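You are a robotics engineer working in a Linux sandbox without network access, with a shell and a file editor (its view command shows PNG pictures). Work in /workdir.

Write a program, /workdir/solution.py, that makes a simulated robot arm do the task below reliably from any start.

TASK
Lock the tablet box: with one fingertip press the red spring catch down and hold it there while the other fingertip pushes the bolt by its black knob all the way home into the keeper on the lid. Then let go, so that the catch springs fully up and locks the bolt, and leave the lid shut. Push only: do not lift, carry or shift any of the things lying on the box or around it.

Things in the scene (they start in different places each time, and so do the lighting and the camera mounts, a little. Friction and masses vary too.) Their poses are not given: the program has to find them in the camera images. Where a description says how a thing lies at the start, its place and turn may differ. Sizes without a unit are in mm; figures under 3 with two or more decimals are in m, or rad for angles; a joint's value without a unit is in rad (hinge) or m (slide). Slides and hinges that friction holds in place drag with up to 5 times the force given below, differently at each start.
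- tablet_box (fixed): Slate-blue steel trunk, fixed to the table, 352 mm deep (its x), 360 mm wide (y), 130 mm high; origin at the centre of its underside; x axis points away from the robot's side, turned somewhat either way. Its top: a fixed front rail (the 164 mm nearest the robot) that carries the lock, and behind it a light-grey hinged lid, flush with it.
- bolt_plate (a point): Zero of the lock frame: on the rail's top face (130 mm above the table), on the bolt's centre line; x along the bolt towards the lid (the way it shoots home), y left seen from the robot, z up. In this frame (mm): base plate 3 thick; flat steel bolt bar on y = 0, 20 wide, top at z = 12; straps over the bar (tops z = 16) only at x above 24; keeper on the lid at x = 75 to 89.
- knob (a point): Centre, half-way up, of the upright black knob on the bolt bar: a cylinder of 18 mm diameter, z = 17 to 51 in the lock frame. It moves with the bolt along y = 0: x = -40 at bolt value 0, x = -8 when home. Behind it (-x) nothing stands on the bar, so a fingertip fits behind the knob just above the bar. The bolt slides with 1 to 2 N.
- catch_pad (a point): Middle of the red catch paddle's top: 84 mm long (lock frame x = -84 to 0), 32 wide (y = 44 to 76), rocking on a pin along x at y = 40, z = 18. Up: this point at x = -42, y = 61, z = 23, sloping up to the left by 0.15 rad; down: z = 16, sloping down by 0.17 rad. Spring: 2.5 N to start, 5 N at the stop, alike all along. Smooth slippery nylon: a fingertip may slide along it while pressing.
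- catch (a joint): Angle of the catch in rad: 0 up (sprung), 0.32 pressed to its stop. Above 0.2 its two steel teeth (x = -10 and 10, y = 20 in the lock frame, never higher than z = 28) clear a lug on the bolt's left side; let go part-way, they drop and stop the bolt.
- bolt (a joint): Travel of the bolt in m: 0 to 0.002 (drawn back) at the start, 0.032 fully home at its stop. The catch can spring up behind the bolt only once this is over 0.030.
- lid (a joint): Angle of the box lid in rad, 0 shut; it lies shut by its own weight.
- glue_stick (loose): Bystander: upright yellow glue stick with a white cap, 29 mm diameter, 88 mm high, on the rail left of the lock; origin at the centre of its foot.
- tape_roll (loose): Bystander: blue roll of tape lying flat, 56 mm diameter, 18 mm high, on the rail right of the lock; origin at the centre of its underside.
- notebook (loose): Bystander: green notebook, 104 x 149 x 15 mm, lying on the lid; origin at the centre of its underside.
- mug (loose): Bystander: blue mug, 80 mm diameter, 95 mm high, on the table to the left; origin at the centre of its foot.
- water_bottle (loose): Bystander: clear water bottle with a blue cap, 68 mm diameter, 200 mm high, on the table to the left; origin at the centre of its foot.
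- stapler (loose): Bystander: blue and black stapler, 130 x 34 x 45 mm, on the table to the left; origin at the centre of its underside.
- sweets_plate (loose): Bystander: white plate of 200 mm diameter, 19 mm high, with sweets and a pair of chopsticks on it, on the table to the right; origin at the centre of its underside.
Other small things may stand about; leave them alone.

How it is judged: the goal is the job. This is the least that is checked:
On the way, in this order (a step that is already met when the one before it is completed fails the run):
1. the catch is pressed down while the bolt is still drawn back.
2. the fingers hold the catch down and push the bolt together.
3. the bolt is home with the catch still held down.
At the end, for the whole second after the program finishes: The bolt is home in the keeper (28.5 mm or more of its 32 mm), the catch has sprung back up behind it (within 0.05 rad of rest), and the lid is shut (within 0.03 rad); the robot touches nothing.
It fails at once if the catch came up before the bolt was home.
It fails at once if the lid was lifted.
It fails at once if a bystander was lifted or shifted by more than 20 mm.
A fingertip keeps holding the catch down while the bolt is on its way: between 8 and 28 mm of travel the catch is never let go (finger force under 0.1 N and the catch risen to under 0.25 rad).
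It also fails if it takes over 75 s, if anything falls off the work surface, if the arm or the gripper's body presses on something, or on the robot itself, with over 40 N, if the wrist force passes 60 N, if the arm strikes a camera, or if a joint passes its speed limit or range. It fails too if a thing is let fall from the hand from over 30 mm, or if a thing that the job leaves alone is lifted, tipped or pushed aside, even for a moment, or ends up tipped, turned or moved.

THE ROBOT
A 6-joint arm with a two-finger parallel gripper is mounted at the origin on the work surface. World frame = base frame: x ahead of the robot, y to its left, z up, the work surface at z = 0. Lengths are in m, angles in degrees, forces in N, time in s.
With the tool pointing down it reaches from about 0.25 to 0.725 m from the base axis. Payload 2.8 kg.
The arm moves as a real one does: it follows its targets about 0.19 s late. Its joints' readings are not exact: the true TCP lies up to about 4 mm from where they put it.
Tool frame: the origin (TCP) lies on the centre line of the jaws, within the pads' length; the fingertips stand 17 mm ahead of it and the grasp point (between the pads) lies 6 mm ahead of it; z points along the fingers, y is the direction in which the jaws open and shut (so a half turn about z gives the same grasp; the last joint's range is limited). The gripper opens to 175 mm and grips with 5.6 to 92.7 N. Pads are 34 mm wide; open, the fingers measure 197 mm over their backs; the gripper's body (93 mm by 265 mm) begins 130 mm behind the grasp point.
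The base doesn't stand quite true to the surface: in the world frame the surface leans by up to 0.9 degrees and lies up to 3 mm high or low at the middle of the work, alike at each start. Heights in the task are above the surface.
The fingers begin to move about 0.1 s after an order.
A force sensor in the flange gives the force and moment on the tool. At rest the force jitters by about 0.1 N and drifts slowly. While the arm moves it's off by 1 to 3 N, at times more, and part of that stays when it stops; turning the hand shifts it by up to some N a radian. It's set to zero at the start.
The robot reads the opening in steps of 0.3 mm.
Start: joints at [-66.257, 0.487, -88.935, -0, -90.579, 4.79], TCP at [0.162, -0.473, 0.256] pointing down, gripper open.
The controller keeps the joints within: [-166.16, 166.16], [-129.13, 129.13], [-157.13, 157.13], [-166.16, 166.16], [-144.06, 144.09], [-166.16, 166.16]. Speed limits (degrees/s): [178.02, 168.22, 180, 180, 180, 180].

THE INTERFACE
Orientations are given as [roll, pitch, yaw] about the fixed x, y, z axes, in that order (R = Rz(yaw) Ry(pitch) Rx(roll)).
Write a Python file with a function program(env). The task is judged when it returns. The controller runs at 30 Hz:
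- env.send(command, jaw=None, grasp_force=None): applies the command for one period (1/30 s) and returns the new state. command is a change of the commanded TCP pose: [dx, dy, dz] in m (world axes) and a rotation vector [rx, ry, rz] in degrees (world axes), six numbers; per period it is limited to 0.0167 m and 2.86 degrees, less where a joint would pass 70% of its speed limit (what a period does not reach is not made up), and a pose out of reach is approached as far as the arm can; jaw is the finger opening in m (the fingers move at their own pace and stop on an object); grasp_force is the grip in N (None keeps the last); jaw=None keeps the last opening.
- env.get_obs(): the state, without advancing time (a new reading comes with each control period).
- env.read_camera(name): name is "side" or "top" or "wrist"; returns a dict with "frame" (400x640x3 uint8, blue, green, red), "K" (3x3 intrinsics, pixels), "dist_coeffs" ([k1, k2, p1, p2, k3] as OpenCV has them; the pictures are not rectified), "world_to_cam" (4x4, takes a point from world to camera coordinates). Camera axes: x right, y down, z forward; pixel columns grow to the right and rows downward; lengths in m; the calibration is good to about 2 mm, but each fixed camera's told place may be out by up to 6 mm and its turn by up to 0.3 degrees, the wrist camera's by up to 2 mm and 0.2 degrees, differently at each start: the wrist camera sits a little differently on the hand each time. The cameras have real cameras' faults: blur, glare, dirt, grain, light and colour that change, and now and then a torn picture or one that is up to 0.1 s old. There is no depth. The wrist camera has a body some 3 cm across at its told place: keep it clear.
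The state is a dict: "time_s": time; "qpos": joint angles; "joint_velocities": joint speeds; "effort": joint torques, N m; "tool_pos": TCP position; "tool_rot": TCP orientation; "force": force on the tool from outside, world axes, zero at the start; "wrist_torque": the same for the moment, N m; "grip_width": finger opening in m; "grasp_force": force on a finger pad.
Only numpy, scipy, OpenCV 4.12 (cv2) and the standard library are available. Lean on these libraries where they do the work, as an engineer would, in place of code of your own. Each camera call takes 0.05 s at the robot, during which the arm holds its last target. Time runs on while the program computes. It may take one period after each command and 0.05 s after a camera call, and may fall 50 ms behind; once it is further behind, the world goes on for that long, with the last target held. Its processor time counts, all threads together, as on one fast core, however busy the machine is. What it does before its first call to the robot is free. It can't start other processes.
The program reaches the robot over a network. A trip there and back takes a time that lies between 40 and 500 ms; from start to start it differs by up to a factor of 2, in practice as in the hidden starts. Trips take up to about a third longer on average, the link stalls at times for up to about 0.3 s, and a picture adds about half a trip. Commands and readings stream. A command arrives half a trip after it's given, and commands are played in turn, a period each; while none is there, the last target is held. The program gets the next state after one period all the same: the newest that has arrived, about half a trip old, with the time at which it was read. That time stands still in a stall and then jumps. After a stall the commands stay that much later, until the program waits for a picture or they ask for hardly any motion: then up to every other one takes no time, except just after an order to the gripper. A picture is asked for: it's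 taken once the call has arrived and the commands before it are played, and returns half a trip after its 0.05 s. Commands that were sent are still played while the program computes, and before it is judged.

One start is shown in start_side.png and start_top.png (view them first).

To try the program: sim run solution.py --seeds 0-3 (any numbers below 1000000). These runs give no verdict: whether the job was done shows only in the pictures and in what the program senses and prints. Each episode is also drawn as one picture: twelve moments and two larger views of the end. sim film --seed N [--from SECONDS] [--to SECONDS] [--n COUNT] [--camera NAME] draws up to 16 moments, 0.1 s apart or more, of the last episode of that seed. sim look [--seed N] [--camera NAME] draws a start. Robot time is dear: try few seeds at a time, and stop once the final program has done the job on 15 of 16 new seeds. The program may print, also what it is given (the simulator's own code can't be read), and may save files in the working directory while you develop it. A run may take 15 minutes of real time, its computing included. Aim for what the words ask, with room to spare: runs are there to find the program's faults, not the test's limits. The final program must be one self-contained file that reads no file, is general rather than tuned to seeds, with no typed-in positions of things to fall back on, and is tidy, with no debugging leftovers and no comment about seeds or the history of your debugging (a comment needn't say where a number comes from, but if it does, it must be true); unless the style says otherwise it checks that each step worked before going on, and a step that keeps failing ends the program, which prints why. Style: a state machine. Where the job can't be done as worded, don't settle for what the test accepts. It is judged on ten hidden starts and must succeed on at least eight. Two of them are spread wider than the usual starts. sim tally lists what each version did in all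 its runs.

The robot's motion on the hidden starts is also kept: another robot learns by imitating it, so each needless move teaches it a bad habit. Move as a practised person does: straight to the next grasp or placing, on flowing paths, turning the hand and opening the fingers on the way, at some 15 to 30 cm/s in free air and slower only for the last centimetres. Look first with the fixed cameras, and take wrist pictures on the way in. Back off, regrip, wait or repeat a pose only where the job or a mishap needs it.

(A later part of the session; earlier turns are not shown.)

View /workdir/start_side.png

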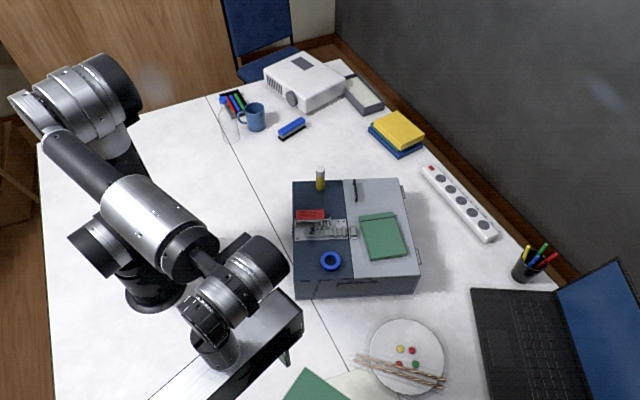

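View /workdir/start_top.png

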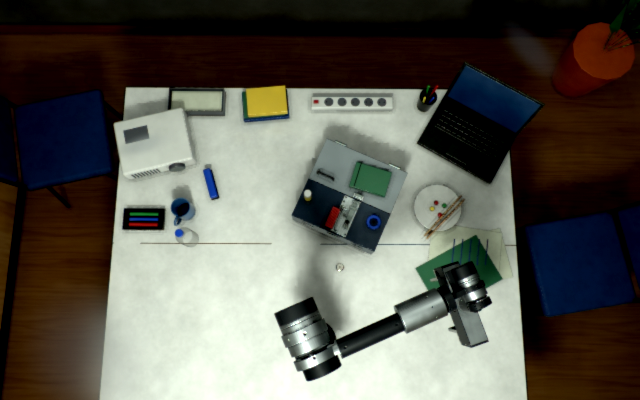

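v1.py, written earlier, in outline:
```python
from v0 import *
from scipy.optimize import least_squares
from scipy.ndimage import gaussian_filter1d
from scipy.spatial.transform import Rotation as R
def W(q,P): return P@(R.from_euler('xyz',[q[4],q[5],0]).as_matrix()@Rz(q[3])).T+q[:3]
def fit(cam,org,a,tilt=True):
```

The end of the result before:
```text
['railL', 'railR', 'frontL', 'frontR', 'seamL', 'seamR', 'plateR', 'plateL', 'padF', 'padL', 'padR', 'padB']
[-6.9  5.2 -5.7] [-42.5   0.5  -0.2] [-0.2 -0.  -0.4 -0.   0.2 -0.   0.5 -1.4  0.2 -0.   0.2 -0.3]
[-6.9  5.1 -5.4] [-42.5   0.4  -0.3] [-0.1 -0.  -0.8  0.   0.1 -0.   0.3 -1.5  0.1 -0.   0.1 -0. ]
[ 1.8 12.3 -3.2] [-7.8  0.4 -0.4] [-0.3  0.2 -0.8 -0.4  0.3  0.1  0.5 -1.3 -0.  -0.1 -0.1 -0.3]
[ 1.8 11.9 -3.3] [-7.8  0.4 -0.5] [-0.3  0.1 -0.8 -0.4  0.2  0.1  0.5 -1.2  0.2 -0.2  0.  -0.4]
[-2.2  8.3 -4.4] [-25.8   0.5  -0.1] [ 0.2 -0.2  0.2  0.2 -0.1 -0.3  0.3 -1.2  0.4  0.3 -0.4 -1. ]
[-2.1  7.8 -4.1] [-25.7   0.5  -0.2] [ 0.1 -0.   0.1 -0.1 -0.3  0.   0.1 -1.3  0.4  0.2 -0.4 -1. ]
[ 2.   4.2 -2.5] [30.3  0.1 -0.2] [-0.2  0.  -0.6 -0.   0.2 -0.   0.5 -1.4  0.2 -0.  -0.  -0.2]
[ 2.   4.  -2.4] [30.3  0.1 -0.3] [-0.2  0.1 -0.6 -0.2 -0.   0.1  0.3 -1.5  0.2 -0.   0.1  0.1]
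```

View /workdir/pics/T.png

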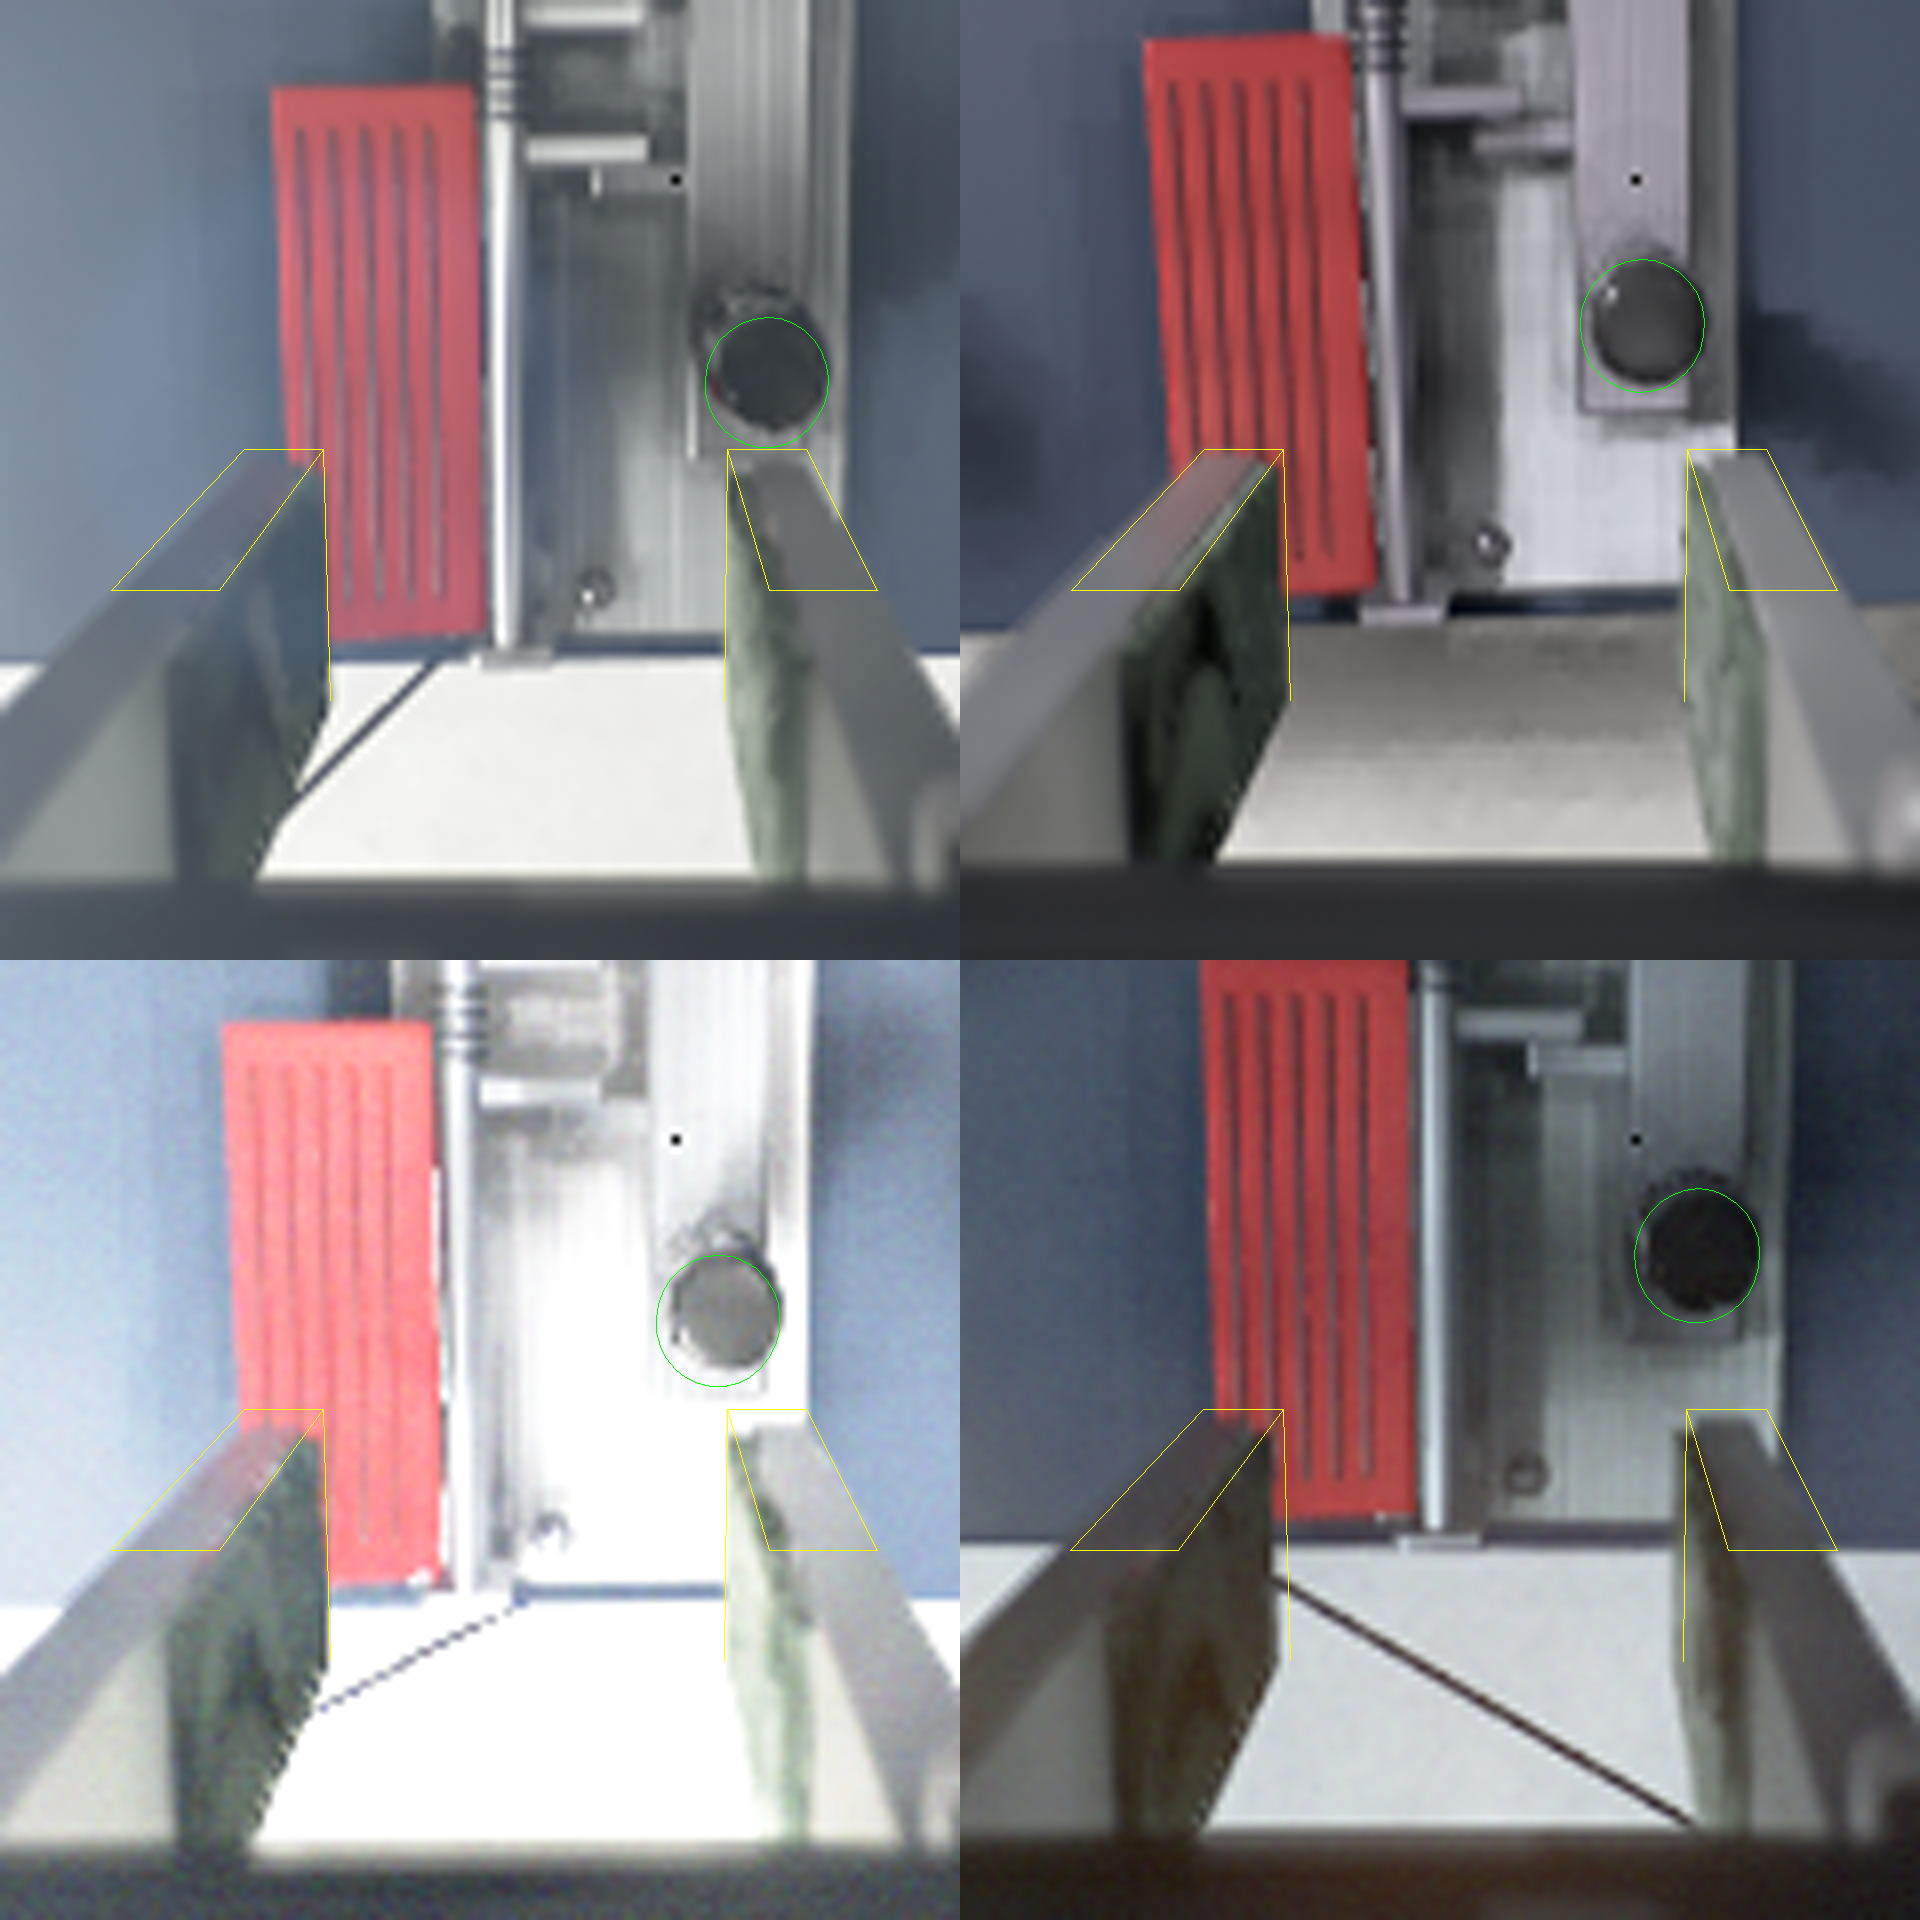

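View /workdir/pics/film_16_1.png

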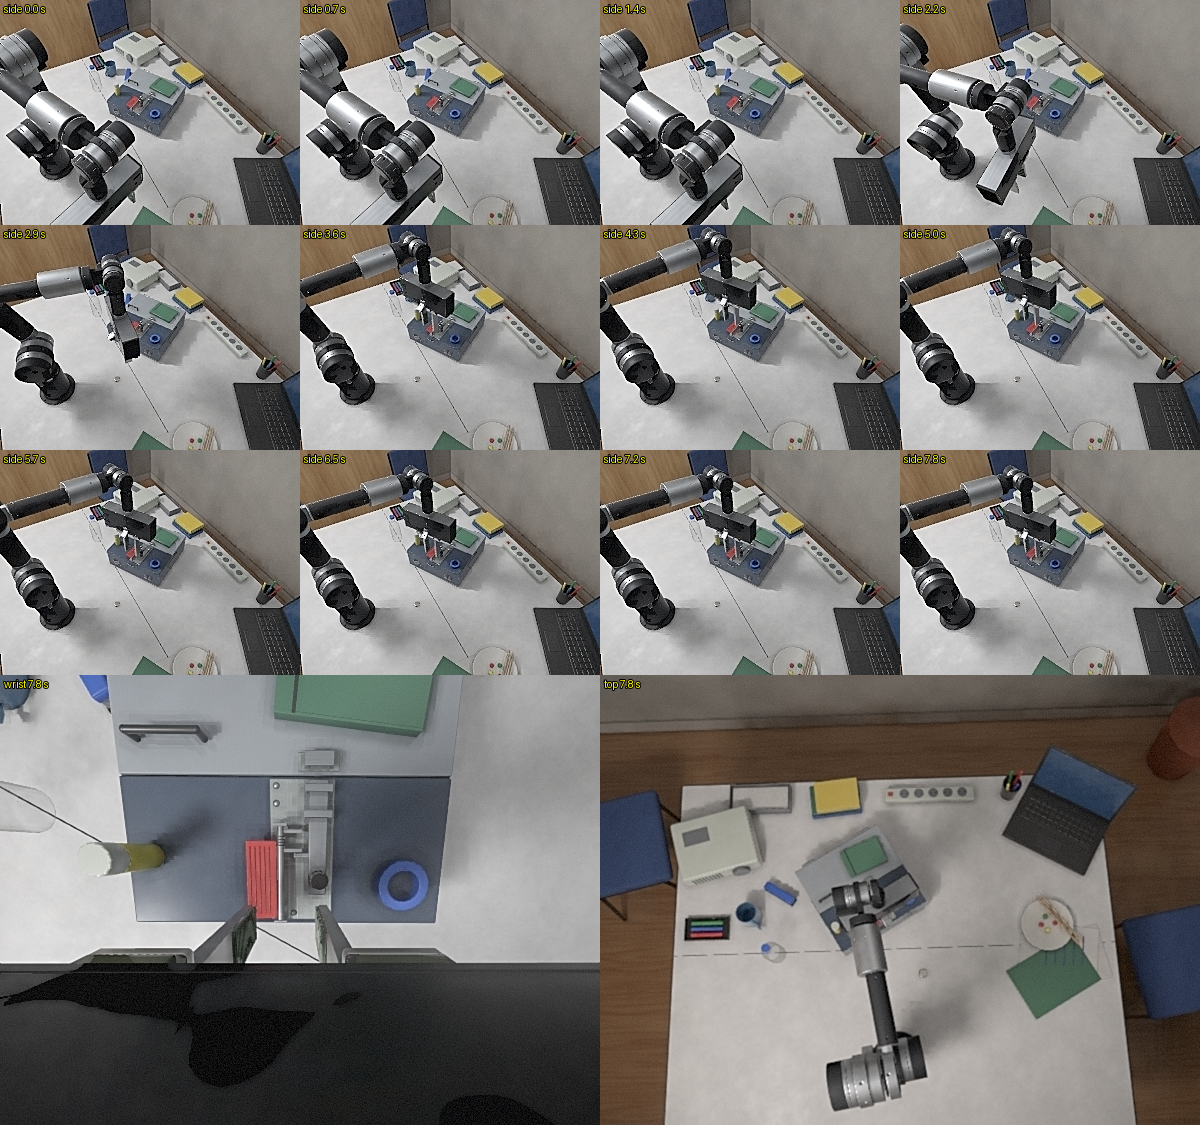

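```bash
cd /workdir; (cat v0.py; sed -e '1d' -e '/^if __name__/,$d' v1.py) > probe.py; cat >> probe.py <<'E'
import pickle,time
def program(env):
    o=env.get_obs()
    d={n:env.read_camera(n) for n in ("top","side")}
    o1,a1,_=coarse(d['top']);o2,a2,_=coarse(d['side'])
    org=(o1+o2)/2;a=(a1+a2)/2
    S=dict(p=o['tool_pos'].copy(),r=R.from_euler('xyz',o['tool_rot'],degrees=True));log=[]
    def step(dp,rv=np.zeros(3)):
        o=env.send(np.r_[dp,rv],jaw=.054,grasp_force=40);S['p']=S['p']+dp;log.append((o,S['p']));return o
    def move(p1,r1,T,h=0):
        t=np.linspace(0,1,int(T*30)+1);s=np.diff(t**3*(10-15*t+6*t*t));rv=(r1*S['r'].inv()).as_rotvec(degrees=True);dp=p1-S['p']
        for k in list(s)+[0]*h:o=step(dp*k,rv*k)
        S['r']=r1;return o
    H=R.from_euler('x',176,degrees=True)
    move(org+Rz(a)@[-.072,.033,.09],R.from_euler('z',a)*H,3,8)
    c=env.read_camera('wrist');q,e=fit(c,org,a);print(e.round(1));d['c']=c;d['q']=q
    L=R.from_euler('xyz',[q[4],q[5],0])*R.from_euler('z',q[3])
    o=move(W(q,np.array([-.072,.0335,.053])),L*H,.8,20);f0=o['force'];d['i0']=len(log)
    for i in range(250):
        o=step(L.apply([0,0,-.0001]))
        if (o['force']-f0)[2]>9:break
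    for i in range(20):o=step(np.zeros(3))
    for i in range(60):
        if (o['force']-f0)[2]<14:break
        o=step(L.apply([0,0,.00002]))
    for i in range(45):o=step(L.apply([.00067,0,0]))
    for i in range(140):
        o=step(L.apply([.0001,0,0]))
        if L.inv().apply(o['force']-f0)[0]<-18:break
    for i in range(20):o=step(np.zeros(3))
    move(S['p']+L.apply([-.005,0,.06]),L*H,1.5,8)
    d['c2']=env.read_camera('wrist');d['log']=log
    pickle.dump(d,open("/workdir/data/p_%d.pkl"%time.time_ns(),"wb"))
E
sim run probe.py --seeds 4-5
python3 -c "import matplotlib" ; cat > a4.py <<'E'
import pickle,glob
from v1 import *
np.set_printoptions(precision=2,suppress=True,linewidth=200)
for f in sorted(glob.glob('data/p_*.pkl')):
    d=pickle.load(open(f,'rb'));q=d['q'];L=(R.from_euler('xyz',[q[4],q[5],0])*R.from_euler('z',q[3])).inv()
    o0=d['log'][d['i0']][0];print(q)
    for o,p in d['log'][d['i0']-45::5]:
        print('%.2f'%o['time_s'],L.apply(p-q[:3])*1e3,L.apply(o['tool_pos']-q[:3])*1e3,L.apply(o['force']-o0['force']),L.apply(o['wrist_torque']-o0['wrist_torque']),'%.1f %.1f'%(o['grip_width']*1e3,o['grasp_force']))
E
python3 a4.py
```

```text
seed 4: ran (20.22 s)
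  peaks (forces smoothed over 0.04 s; joint_speed as a share of its limit): {'wrist_N': 40.55, 'joint_speed': 0.34}
  printed:
    [-0.1 -0.1 -0.3  0.2  0.1 -0.2  0.5 -1.5  0.3 -0.  -0.  -0.1]
seed 5: ran (20.55 s)
  peaks (forces smoothed over 0.04 s; joint_speed as a share of its limit): {'wrist_N': 51.91, 'joint_speed': 0.35}
  printed:
    [-0.2  0.  -0.6 -0.   0.1 -0.   0.5 -1.   0.3 -0.   0.1 -0.3]
seed 4 drawn, picture: /workdir/pics/film_18_4.png
seed 5 drawn, picture: /workdir/pics/film_18_5.png
2 run
[ 0.5   0.02  0.12  0.01  0.01 -0.  ]
3.88 [-76.45  28.05  96.08] [-78.03  25.07  96.83] [-0.48  0.17 -0.78] [ 0.04 -0.05 -0.01] 54.1 0.0
4.61 [-76.16  28.4   93.3 ] [-76.38  27.68  96.71] [ 0.25 -0.67 -0.11] [-0.01 -0.   -0.01] 54.1 0.0
4.77 [-74.91  29.94  81.15] [-76.36  27.72  96.7 ] [-0.08 -0.54  0.04] [-0.01 -0.03  0.01] 54.1 0.0
4.93 [-73.22  32.    64.86] [-75.05  28.13  96.42] [ 0.11 -0.18  1.12] [ 0.01 -0.03 -0.01] 54.1 0.0
5.11 [-72.16  33.31  54.53] [-73.97  28.77  88.  ] [-0.32  0.2  -0.15] [-0.01  0.   -0.01] 54.1 0.0
5.28 [-72.   33.5  53. ] [-73.3   29.9   72.86] [ 0.17 -0.31  0.14] [-0.01 -0.   -0.01] 54.1 0.0
5.43 [-72.   33.5  53. ] [-72.69  31.84  60.36] [-0.44  0.6  -1.  ] [-0.   -0.01 -0.01] 54.1 0.0
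5.58 [-72.   33.5  53. ] [-72.2   32.69  55.36] [ 0.41 -0.28 -0.74] [-0.01 -0.01  0.01] 54.1 0.0
5.76 [-72.   33.5  53. ] [-71.76  33.08  54.18] [ 0.14  0.18 -0.21] [-0.02 -0.02 -0.02] 54.1 0.0
5.93 [-72.   33.5  52.9] [-71.79  33.15  53.86] [0. 0. 0.] [0. 0. 0.] 54.1 0.0
6.11 [-72.   33.5  52.4] [-71.86  33.17  53.71] [-0.05 -0.21 -0.23] [-0.04 -0.01  0.  ] 54.1 0.0
6.26 [-72.   33.5  51.9] [-71.88  33.18  53.63] [ 0.23 -0.15 -0.27] [-0.02 -0.    0.01] 54.1 0.0
6.42 [-72.   33.5  51.4] [-71.9   33.19  53.28] [-0.12 -0.23 -0.45] [-0.02 -0.01 -0.01] 54.1 0.0
6.61 [-72.   33.5  50.9] [-71.92  33.19  52.74] [-0.05 -0.27  0.34] [-0.03 -0.    0.02] 54.1 0.0
6.78 [-72.   33.5  50.4] [-71.92  33.19  52.24] [-0.04 -0.17 -0.2 ] [-0.03 -0.01 -0.01] 54.1 0.0
6.94 [-72.   33.5  49.9] [-71.92  33.19  51.74] [ 0.22 -0.16  0.35] [-0.02  0.01 -0.02] 54.1 0.0
7.10 [-72.   33.5  49.4] [-71.92  33.2   51.27] [ 0.15 -0.72  0.29] [-0.01 -0.01 -0.01] 54.1 0.0
7.26 [-72.   33.5  48.9] [-71.92  33.2   50.8 ] [ 0.49 -0.19  0.46] [-0.04 -0.01  0.  ] 54.1 0.0
7.44 [-72.   33.5  48.4] [-71.92  33.2   50.27] [ 0.31 -0.52 -0.3 ] [-0.03 -0.02 -0.01] 54.1 0.0
7.61 [-72.   33.5  47.9] [-71.92  33.21  49.77] [0.24 0.04 0.08] [-0.03 -0.03 -0.01] 54.1 0.0
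7.75 [-72.   33.5  47.4] [-71.92  33.21  49.38] [ 0.46 -0.24 -0.38] [-0.02 -0.01 -0.  ] 54.1 0.0
7.93 [-72.   33.5  46.9] [-71.92  33.21  48.84] [ 0.2   0.23 -0.15] [-0.02 -0.02 -0.01] 54.1 0.0
8.11 [-72.   33.5  46.4] [-71.93  33.22  48.32] [ 0.3  -0.01 -0.1 ] [-0.01 -0.03 -0.01] 54.1 0.0
8.27 [-72.   33.5  45.9] [-71.93  33.22  47.84] [ 0.2   0.44 -0.28] [-0.   -0.01 -0.01] 54.1 0.0
8.44 [-72.   33.5  45.4] [-71.93  33.23  47.31] [0.39 0.55 0.04] [-0.   -0.02 -0.01] 54.1 0.0
8.61 [-72.   33.5  44.9] [-71.91  33.25  46.95] [0.01 0.26 1.38] [0.1  0.1  0.01] 54.1 0.8
8.77 [-72.   33.5  44.4] [-71.88  33.27  46.45] [-0.24  0.56  1.45] [0.16 0.08 0.01] 54.1 0.8
8.94 [-72.   33.5  43.9] [-71.85  33.28  45.88] [-0.03  0.65  1.18] [ 0.17  0.04 -0.  ] 54.1 0.9
9.10 [-72.   33.5  43.4] [-71.84  33.28  45.39] [0.36 0.56 2.19] [0.19 0.01 0.01] 54.1 0.9
9.25 [-72.   33.5  42.9] [-71.84  33.29  44.93] [0.31 0.58 2.16] [ 0.24 -0.03  0.01] 54.1 1.0
9.44 [-72.   33.5  42.4] [-71.85  33.28  44.35] [0.61 0.69 2.08] [ 0.25 -0.06  0.01] 54.1 1.0
9.59 [-72.   33.5  41.9] [-71.86  33.28  43.9 ] [-0.04  0.42  2.33] [ 0.24 -0.07  0.02] 54.1 1.1
9.78 [-72.   33.5  41.4] [-71.87  33.28  43.34] [0.65 0.47 2.41] [ 0.3  -0.11  0.  ] 54.1 1.2
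9.94 [-72.   33.5  40.9] [-71.87  33.28  42.84] [0.57 0.83 2.68] [ 0.31 -0.15  0.02] 54.1 1.2
10.11 [-72.   33.5  40.4] [-71.88  33.28  42.34] [0.95 0.97 2.31] [ 0.35 -0.16 -0.  ] 54.1 1.3
10.26 [-72.   33.5  39.9] [-71.88  33.28  41.88] [0.49 0.84 2.67] [ 0.38 -0.18 -0.01] 54.1 1.3
10.42 [-72.   33.5  39.4] [-71.88  33.28  41.41] [0.36 1.53 2.73] [ 0.42 -0.19  0.  ] 54.1 1.4
10.59 [-72.   33.5  38.9] [-71.88  33.29  40.89] [0.39 1.09 2.98] [ 0.45 -0.2   0.  ] 54.1 1.5
10.78 [-72.   33.5  38.4] [-71.87  33.29  40.35] [0.64 0.94 3.54] [ 0.44 -0.24 -0.01] 54.1 1.7
10.93 [-72.   33.5  37.9] [-71.87  33.29  39.91] [0.93 1.41 3.69] [ 0.41 -0.25  0.01] 54.1 1.9
11.11 [-72.   33.5  37.4] [-71.87  33.28  39.38] [0.87 0.72 3.84] [ 0.31 -0.3   0.  ] 54.1 2.0
11.28 [-72.   33.5  36.9] [-71.86  33.27  38.87] [0.9  0.57 4.79] [ 0.22 -0.35 -0.01] 54.1 2.1
11.43 [-72.   33.5  36.4] [-71.86  33.27  38.41] [1.24 0.16 4.7 ] [ 0.08 -0.41 -0.  ] 54.1 2.2
11.61 [-72.   33.5  35.9] [-71.86  33.25  37.86] [ 1.43 -0.58  5.12] [-0.08 -0.49 -0.03] 54.1 2.5
11.76 [-72.   33.5  35.4] [-71.83  33.27  37.68] [ 0.57 -0.38  8.32] [-0.04 -0.3  -0.01] 54.1 3.9
11.93 [-72.   33.5  35.4] [-71.81  33.27  37.48] [-0.3  -0.34 11.44] [-0.02 -0.09 -0.02] 54.1 5.5
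12.11 [-72.   33.5  35.4] [-71.78  33.27  37.29] [-0.89 -0.54 14.41] [0.01 0.13 0.01] 54.1 7.0
12.28 [-72.   33.5  35.4] [-71.77  33.27  37.22] [-0.98 -0.47 15.59] [ 0.03  0.21 -0.02] 54.1 7.6
12.44 [-72.   33.5  35.4] [-71.77  33.27  37.2 ] [-1.37 -0.34 15.89] [0.03 0.24 0.  ] 54.1 7.7
12.61 [-72.   33.5  35.5] [-71.77  33.27  37.2 ] [-1.28 -0.41 15.71] [0.01 0.24 0.  ] 54.1 7.7
12.78 [-72.   33.5  35.6] [-71.77  33.27  37.2 ] [-1.22 -0.15 15.7 ] [0.03 0.23 0.  ] 54.1 7.7
12.94 [-72.   33.5  35.7] [-71.77  33.27  37.2 ] [-1.43 -0.51 15.79] [0.02 0.23 0.  ] 54.1 7.7
13.11 [-72.   33.5  35.8] [-71.77  33.27  37.2 ] [-1.26 -0.58 15.63] [ 0.01  0.25 -0.  ] 54.1 7.7
13.27 [-72.   33.5  35.9] [-71.77  33.27  37.2 ] [-1.61 -0.46 16.22] [ 0.02  0.24 -0.01] 54.1 7.7
13.44 [-72.   33.5  36. ] [-71.77  33.27  37.2 ] [-1.07 -0.43 16.03] [0.03 0.24 0.01] 54.1 7.7
13.61 [-72.   33.5  36.1] [-71.77  33.28  37.2 ] [-1.26 -0.51 15.82] [0.02 0.24 0.01] 54.1 7.7
13.75 [-72.   33.5  36.2] [-71.77  33.28  37.2 ] [-1.11 -0.66 15.69] [0.01 0.25 0.01] 54.1 7.7
13.90 [-72.   33.5  36.3] [-71.77  33.28  37.2 ] [-1.21 -0.23 15.96] [ 0.03  0.24 -0.  ] 54.1 7.7
14.07 [-72.   33.5  36.4] [-71.77  33.27  37.2 ] [-1.06 -0.66 15.85] [ 0.04  0.25 -0.  ] 54.1 7.7
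14.27 [-72.   33.5  36.5] [-71.77  33.28  37.2 ] [-1.05  0.24 15.96] [0.02 0.23 0.  ] 54.1 7.7
14.44 [-72.   33.5  36.6] [-71.77  33.27  37.2 ] [-0.97 -0.37 15.79] [ 0.02  0.24 -0.  ] 54.1 7.7
14.60 [-68.65  33.5   36.6 ] [-71.77  33.27  37.2 ] [-1.31 -0.33 15.76] [0.02 0.23 0.  ] 54.1 7.7
14.74 [-65.3  33.5  36.6] [-71.77  33.27  37.2 ] [-1.52 -0.4  15.82] [0.03 0.24 0.  ] 54.1 7.7
14.93 [-61.95  33.5   36.6 ] [-71.53  33.36  36.77] [-9.69  0.02 23.56] [0.18 2.59 0.08] 54.1 11.8
15.10 [-58.6  33.5  36.6] [-69.93  33.81  36.67] [-13.39   1.21  25.68] [0.63 3.56 0.15] 54.1 12.9
15.24 [-55.25  33.5   36.6 ] [-67.6   34.43  36.65] [-13.51   1.06  25.31] [0.7  3.57 0.12] 54.1 12.9
15.44 [-51.9  33.5  36.6] [-64.3   34.8   36.61] [-18.63   4.46  28.8 ] [ 1.41  4.84 -0.02] 54.1 15.4
15.60 [-48.55  33.5   36.6 ] [-61.53  34.82  36.66] [-18.81   4.72  29.32] [ 1.57  4.89 -0.01] 54.1 15.9
15.78 [-45.2  33.5  36.6] [-58.84  34.81  36.72] [-19.25   4.63  29.46] [1.66 5.06 0.  ] 54.1 16.4
15.94 [-41.85  33.5   36.6 ] [-55.96  34.79  36.77] [-19.84   4.66  30.17] [ 1.76  5.28 -0.  ] 54.1 17.1
16.11 [-41.75  33.5   36.6 ] [-52.95  34.77  36.82] [-20.83   5.13  30.58] [1.83 5.45 0.02] 54.1 17.7
16.23 [-41.75  33.5   36.6 ] [-50.68  34.76  36.86] [-22.09   5.17  31.63] [1.89 5.65 0.01] 54.1 18.2
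16.43 [-41.75  33.5   36.6 ] [-48.33  34.75  36.89] [-22.3    5.09  33.17] [1.94 5.86 0.04] 54.1 18.9
16.61 [-41.75  33.5   36.6 ] [-47.97  34.75  36.89] [-21.58   4.4   32.98] [1.83 5.82 0.04] 54.1 19.0
16.77 [-41.78  33.5   36.97] [-47.91  34.76  36.91] [-20.47   4.56  32.66] [1.79 5.75 0.02] 54.1 18.7
16.94 [-42.04  33.5   40.08] [-47.91  34.76  36.9 ] [-22.12   4.53  32.79] [1.75 5.87 0.03] 54.1 18.7
17.11 [-42.64  33.5   47.29] [-47.86  34.78  36.95] [-22.02   3.9   31.01] [1.68 5.81 0.02] 54.1 18.1
17.27 [-43.53  33.5   57.99] [-47.16  34.84  37.47] [-14.33   2.37  15.65] [ 1.22  3.66 -0.06] 54.1 11.4
17.44 [-44.56  33.5   70.34] [-45.42  34.98  39.83] [-4.31  1.19 -0.57] [ 0.55  1.18 -0.15] 54.1 3.2
17.60 [-45.53  33.5   81.97] [-45.21  34.43  48.29] [-2.81 -0.51 -3.58] [ 0.19  0.9  -0.17] 54.1 1.6
17.77 [-46.26  33.5   90.74] [-44.55  33.66  62.83] [-1.61 -0.17 -2.94] [ 0.18  0.88 -0.16] 54.1 1.5
17.94 [-46.65  33.5   95.45] [-43.79  33.57  76.35] [ 0.43  0.24 -0.36] [-0.   -0.03  0.01] 54.1 0.0
18.07 [-46.75  33.5   96.59] [-44.84  33.32  84.88] [ 0.26 -0.45  0.12] [-0.02  0.   -0.  ] 54.1 0.0
18.27 [-46.75  33.5   96.6 ] [-45.95  33.07  93.01] [ 0.15 -0.81 -0.67] [-0.03 -0.02 -0.02] 54.1 0.0
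[ 0.47  0.04  0.13  0.3   0.01 -0.01]
4.02 [-75.13  29.86  95.02] [-76.61  28.13  95.68] [ 0.66  0.5  -0.38] [ 0.05 -0.02 -0.01] 54.1 0.0
4.53 [-74.93  30.09  92.31] [-75.2   29.42  95.67] [-0.34  0.45 -0.23] [ 0.02 -0.    0.  ] 54.1 0.0
4.70 [-74.04  31.12  80.46] [-75.08  29.5   95.63] [-0.45  0.14  0.05] [0.02 0.02 0.01] 54.1 0.0
4.86 [-72.86  32.5   64.56] [-73.25  29.68  94.69] [0.31 1.09 0.97] [ 0.01 -0.04 -0.01] 54.1 0.0
5.01 [-72.11  33.37  54.49] [-73.36  30.14  86.29] [-0.22  0.79 -0.13] [ 0.05 -0.    0.  ] 54.1 0.0
5.20 [-72.   33.5  53. ] [-73.    31.04  70.63] [ 0.14  0.62 -0.26] [ 0.08  0.02 -0.  ] 54.1 0.0
5.36 [-72.   33.5  53. ] [-72.63  31.89  59.39] [ 0.39  1.2  -1.22] [ 0.03 -0.   -0.01] 54.1 0.0
5.53 [-72.   33.5  53. ] [-72.13  32.74  54.77] [ 0.26  0.09 -1.02] [ 0.01 -0.   -0.01] 54.1 0.0
5.68 [-72.   33.5  53. ] [-71.86  32.96  54.11] [ 0.19  0.11 -0.3 ] [ 0.    0.01 -0.01] 54.1 0.0
5.86 [-72.   33.5  52.9] [-71.89  33.08  53.84] [0. 0. 0.] [0. 0. 0.] 54.1 0.0
6.03 [-72.   33.5  52.4] [-71.94  33.13  53.75] [-0.09  0.49 -0.45] [ 0.01  0.02 -0.02] 54.1 0.0
6.20 [-72.   33.5  51.9] [-71.96  33.15  53.57] [-0.27  0.12 -0.57] [ 0.    0.   -0.01] 54.1 0.0
6.37 [-72.   33.5  51.4] [-72.02  33.16  53.07] [ 0.2   0.56 -0.55] [ 0.01  0.01 -0.01] 54.1 0.0
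6.53 [-72.   33.5  50.9] [-72.01  33.16  52.62] [ 0.32  0.48 -0.53] [ 0.05 -0.01 -0.01] 54.1 0.0
6.70 [-72.   33.5  50.4] [-72.01  33.16  52.14] [ 0.41  0.47 -0.3 ] [ 0.01 -0.01  0.02] 54.1 0.0
6.87 [-72.   33.5  49.9] [-72.01  33.17  51.67] [ 0.16  0.46 -0.63] [0.03 0.01 0.01] 54.1 0.0
7.03 [-72.   33.5  49.4] [-72.    33.17  51.22] [ 0.3   0.1  -0.56] [ 0.03 -0.02  0.  ] 54.1 0.0
7.20 [-72.   33.5  48.9] [-72.01  33.18  50.69] [ 0.04  0.65 -0.07] [ 0.01 -0.01  0.  ] 54.1 0.0
7.35 [-72.   33.5  48.4] [-72.01  33.18  50.24] [ 0.24  0.51 -0.45] [0.01 0.01 0.01] 54.1 0.0
7.53 [-72.   33.5  47.9] [-72.01  33.18  49.72] [-0.27  0.34 -0.12] [ 0.03  0.01 -0.01] 54.1 0.0
7.68 [-72.   33.5  47.4] [-72.01  33.19  49.24] [-0.34  0.54 -0.61] [ 0.01 -0.   -0.01] 54.1 0.0
7.86 [-72.   33.5  46.9] [-72.01  33.19  48.72] [ 0.    0.51 -0.59] [ 0.    0.01 -0.  ] 54.1 0.0
8.03 [-72.   33.5  46.4] [-72.    33.19  48.19] [-0.12  0.63 -0.52] [ 0.03  0.02 -0.01] 54.1 0.0
8.20 [-72.   33.5  45.9] [-72.01  33.2   47.69] [-0.26  0.74 -0.41] [ 0.03  0.02 -0.  ] 54.1 0.0
8.35 [-72.   33.5  45.4] [-72.01  33.2   47.24] [ 0.28  0.5  -0.47] [ 0.03  0.01 -0.01] 54.1 0.0
8.53 [-72.   33.5  44.9] [-72.01  33.21  46.71] [ 0.22  0.49 -0.45] [ 0.03 -0.   -0.02] 54.1 0.0
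8.68 [-72.   33.5  44.4] [-72.01  33.21  46.24] [ 0.51  0.46 -0.67] [ 0.03 -0.01 -0.02] 54.1 0.0
8.85 [-72.   33.5  43.9] [-72.    33.22  45.75] [-0.01  0.17  0.63] [ 0.09  0.05 -0.02] 54.1 0.3
9.03 [-72.   33.5  43.4] [-71.98  33.24  45.35] [-0.31  1.06  1.57] [0.17 0.1  0.02] 54.1 0.8
9.19 [-72.   33.5  42.9] [-71.96  33.24  44.79] [-0.03  1.16  1.94] [ 0.24  0.08 -0.01] 54.1 0.9
9.28 [-72.   33.5  42.4] [-71.95  33.25  44.49] [-0.16  1.21  1.66] [0.26 0.06 0.  ] 54.1 0.9
9.53 [-72.   33.5  41.9] [-71.94  33.26  43.73] [-0.24  1.31  2.11] [0.3  0.03 0.  ] 54.1 1.0
9.70 [-72.   33.5  41.4] [-71.94  33.25  43.38] [0.24 1.29 1.95] [ 0.3  -0.02  0.  ] 54.1 1.0
9.82 [-72.   33.5  40.9] [-71.95  33.26  43.05] [-0.01  1.62  2.31] [ 0.32 -0.03 -0.01] 54.1 1.1
10.03 [-72.   33.5  40.4] [-71.95  33.26  42.45] [0.04 1.59 2.27] [ 0.32 -0.06  0.  ] 54.1 1.1
10.19 [-72.   33.5  39.9] [-71.96  33.27  41.95] [0.63 1.41 2.07] [ 0.36 -0.09  0.  ] 54.1 1.2
10.36 [-72.   33.5  39.4] [-71.96  33.27  41.45] [0.59 1.72 2.15] [ 0.43 -0.1  -0.02] 54.1 1.2
10.53 [-72.   33.5  38.9] [-71.97  33.28  40.95] [0.15 1.81 2.63] [ 0.46 -0.12 -0.01] 54.1 1.3
10.68 [-72.   33.5  38.4] [-71.97  33.28  40.47] [0.34 2.15 2.29] [ 0.47 -0.11 -0.02] 54.1 1.4
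10.87 [-72.   33.5  37.9] [-71.97  33.28  39.93] [0.5  2.14 2.5 ] [ 0.5  -0.13  0.01] 54.1 1.4
11.02 [-72.   33.5  37.4] [-71.96  33.29  39.48] [0.1  2.22 2.68] [ 0.54 -0.14  0.  ] 54.1 1.5
11.18 [-72.   33.5  36.9] [-71.96  33.29  38.99] [0.81 2.05 2.91] [ 0.53 -0.15  0.01] 54.1 1.7
11.37 [-72.   33.5  36.4] [-71.95  33.29  38.48] [0.52 1.83 3.45] [ 0.45 -0.14  0.01] 54.1 2.0
11.53 [-72.   33.5  35.9] [-71.95  33.29  37.99] [0.43 1.72 3.6 ] [ 0.38 -0.16 -0.03] 54.1 2.1
11.70 [-72.   33.5  35.4] [-71.95  33.28  37.46] [0.8  1.38 4.36] [ 0.28 -0.19 -0.01] 54.1 2.2
11.87 [-72.   33.5  34.9] [-71.94  33.28  36.95] [0.61 0.67 4.69] [ 0.11 -0.19 -0.02] 54.1 2.3
12.03 [-72.   33.5  34.4] [-71.93  33.27  36.51] [0.46 0.22 6.59] [ 0.04 -0.16 -0.02] 54.1 3.2
12.18 [-72.   33.5  33.9] [-71.91  33.27  36.35] [-0.2   0.25  9.13] [ 0.08  0.05 -0.02] 54.1 4.5
12.36 [-72.   33.5  33.9] [-71.89  33.27  36.16] [-1.4   0.61 11.91] [0.15 0.27 0.01] 54.1 6.1
12.53 [-72.   33.5  33.9] [-71.87  33.26  35.97] [-1.87  0.49 15.05] [0.23 0.46 0.02] 54.1 7.7
12.69 [-72.   33.5  33.9] [-71.86  33.26  35.87] [-2.56  0.89 17.09] [0.27 0.58 0.03] 54.1 8.6
12.86 [-72.   33.5  33.9] [-71.86  33.26  35.84] [-3.08  0.6  17.34] [0.27 0.63 0.02] 54.1 8.8
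13.03 [-72.   33.5  34. ] [-71.86  33.26  35.84] [-2.7   0.5  17.49] [0.28 0.61 0.03] 54.1 8.8
13.18 [-72.   33.5  34.1] [-71.86  33.26  35.84] [-2.7   0.53 17.42] [0.28 0.64 0.01] 54.1 8.8
13.36 [-72.   33.5  34.2] [-71.86  33.26  35.84] [-2.86  0.67 17.62] [0.28 0.63 0.01] 54.1 8.8
13.53 [-72.   33.5  34.3] [-71.86  33.26  35.84] [-2.64  0.61 17.45] [0.28 0.62 0.01] 54.1 8.8
13.70 [-72.   33.5  34.4] [-71.86  33.26  35.84] [-2.55  1.03 17.2 ] [0.28 0.62 0.02] 54.1 8.8
13.87 [-72.   33.5  34.5] [-71.86  33.26  35.84] [-2.52  0.86 17.43] [0.27 0.62 0.01] 54.1 8.8
14.03 [-72.   33.5  34.6] [-71.86  33.26  35.84] [-2.74  0.76 17.4 ] [0.27 0.63 0.03] 54.1 8.8
14.18 [-72.   33.5  34.7] [-71.86  33.26  35.84] [-3.09  0.71 17.37] [ 0.26  0.64 -0.  ] 54.1 8.8
14.36 [-72.   33.5  34.8] [-71.86  33.26  35.84] [-2.81  0.76 18.19] [0.29 0.63 0.02] 54.1 8.8
14.51 [-72.   33.5  34.9] [-71.86  33.26  35.84] [-2.83  0.83 17.21] [0.27 0.63 0.02] 54.1 8.8
14.68 [-72.   33.5  35. ] [-71.86  33.26  35.84] [-2.98  0.61 17.53] [0.28 0.62 0.03] 54.1 8.8
14.85 [-72.   33.5  35.1] [-71.86  33.26  35.84] [-2.8   1.05 17.35] [0.26 0.63 0.01] 54.1 8.8
15.03 [-68.65  33.5   35.1 ] [-71.86  33.26  35.84] [-2.8   0.86 17.8 ] [0.28 0.63 0.02] 54.1 8.8
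15.19 [-65.3  33.5  35.1] [-71.86  33.26  35.79] [-2.98  1.08 18.93] [0.27 0.53 0.02] 54.1 9.3
15.26 [-61.95  33.5   35.1 ] [-71.79  33.26  35.58] [-6.    1.38 22.24] [0.48 1.34 0.05] 54.1 11.2
15.53 [-58.6  33.5  35.1] [-70.89  33.3   35.15] [-19.02   5.67  31.21] [1.67 5.01 0.23] 54.1 16.2
15.70 [-55.25  33.5   35.1 ] [-68.96  33.33  35.23] [-18.57   6.17  30.27] [2.05 4.96 0.26] 54.1 16.1
15.86 [-51.9  33.5  35.1] [-66.9   33.35  35.23] [-24.1    7.07  35.17] [2.2  6.4  0.02] 54.1 19.4
16.02 [-48.55  33.5   35.1 ] [-64.56  33.36  35.27] [-24.86   7.06  36.3 ] [2.2  6.62 0.01] 54.1 20.2
16.19 [-45.2  33.5  35.1] [-61.73  33.37  35.33] [-25.97   6.99  36.94] [ 2.17  6.81 -0.01] 54.1 20.8
16.37 [-41.85  33.5   35.1 ] [-58.86  33.39  35.39] [-26.39   7.    38.19] [2.18 7.02 0.02] 54.1 21.5
16.52 [-41.75  33.5   35.1 ] [-56.37  33.41  35.45] [-26.93   6.42  39.09] [2.15 7.23 0.02] 54.1 22.1
16.69 [-41.75  33.5   35.1 ] [-53.44  33.42  35.51] [-27.71   7.07  39.98] [2.18 7.44 0.01] 54.1 22.7
16.86 [-41.75  33.5   35.1 ] [-51.5   33.43  35.52] [-29.3    6.38  42.26] [2.22 7.69 0.06] 54.1 23.3
17.02 [-41.75  33.5   35.1 ] [-51.12  33.44  35.54] [-29.4    7.02  41.76] [2.23 7.84 0.07] 54.1 23.3
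17.18 [-41.78  33.5   35.47] [-51.06  33.44  35.55] [-29.16   6.71  41.24] [2.24 7.83 0.06] 54.1 23.2
17.35 [-42.04  33.5   38.58] [-51.06  33.43  35.54] [-29.43   6.65  41.47] [2.24 7.82 0.06] 54.1 23.3
17.52 [-42.64  33.5   45.79] [-50.92  33.44  35.62] [-27.79   5.92  37.6 ] [ 2.11  7.33 -0.02] 54.1 22.4
17.69 [-43.53  33.5   56.49] [-50.1   33.46  36.23] [-18.93   4.86  18.19] [ 1.7   4.91 -0.07] 54.1 14.4
17.82 [-44.56  33.5   68.84] [-47.34  33.47  38.  ] [-7.52  1.04 -2.3 ] [ 0.4   1.78 -0.23] 54.1 4.2
18.02 [-45.53  33.5   80.47] [-46.06  33.44  47.48] [-3.08  1.21 -4.66] [ 0.28  1.1  -0.2 ] 54.1 2.0
18.18 [-46.26  33.5   89.24] [-45.52  33.4   61.26] [-4.27  0.71 -4.62] [ 0.29  1.33 -0.25] 54.1 2.3
18.35 [-46.65  33.5   93.95] [-43.43  33.38  75.87] [0.57 1.3  0.28] [ 0.04 -0.04  0.02] 54.1 0.0
18.53 [-46.75  33.5   95.09] [-45.1   33.35  86.83] [ 0.36 -0.21 -0.99] [ 0.01  0.   -0.  ] 54.1 0.0
18.70 [-46.75  33.5   95.1 ] [-46.06  33.33  92.66] [ 0.39  1.05 -0.4 ] [ 0.02  0.01 -0.01] 54.1 0.0
Traceback (most recent call last):
  File "<string>", line 1, in <module>
    import matplotlib
ModuleNotFoundError: No module named 'matplotlib'
```

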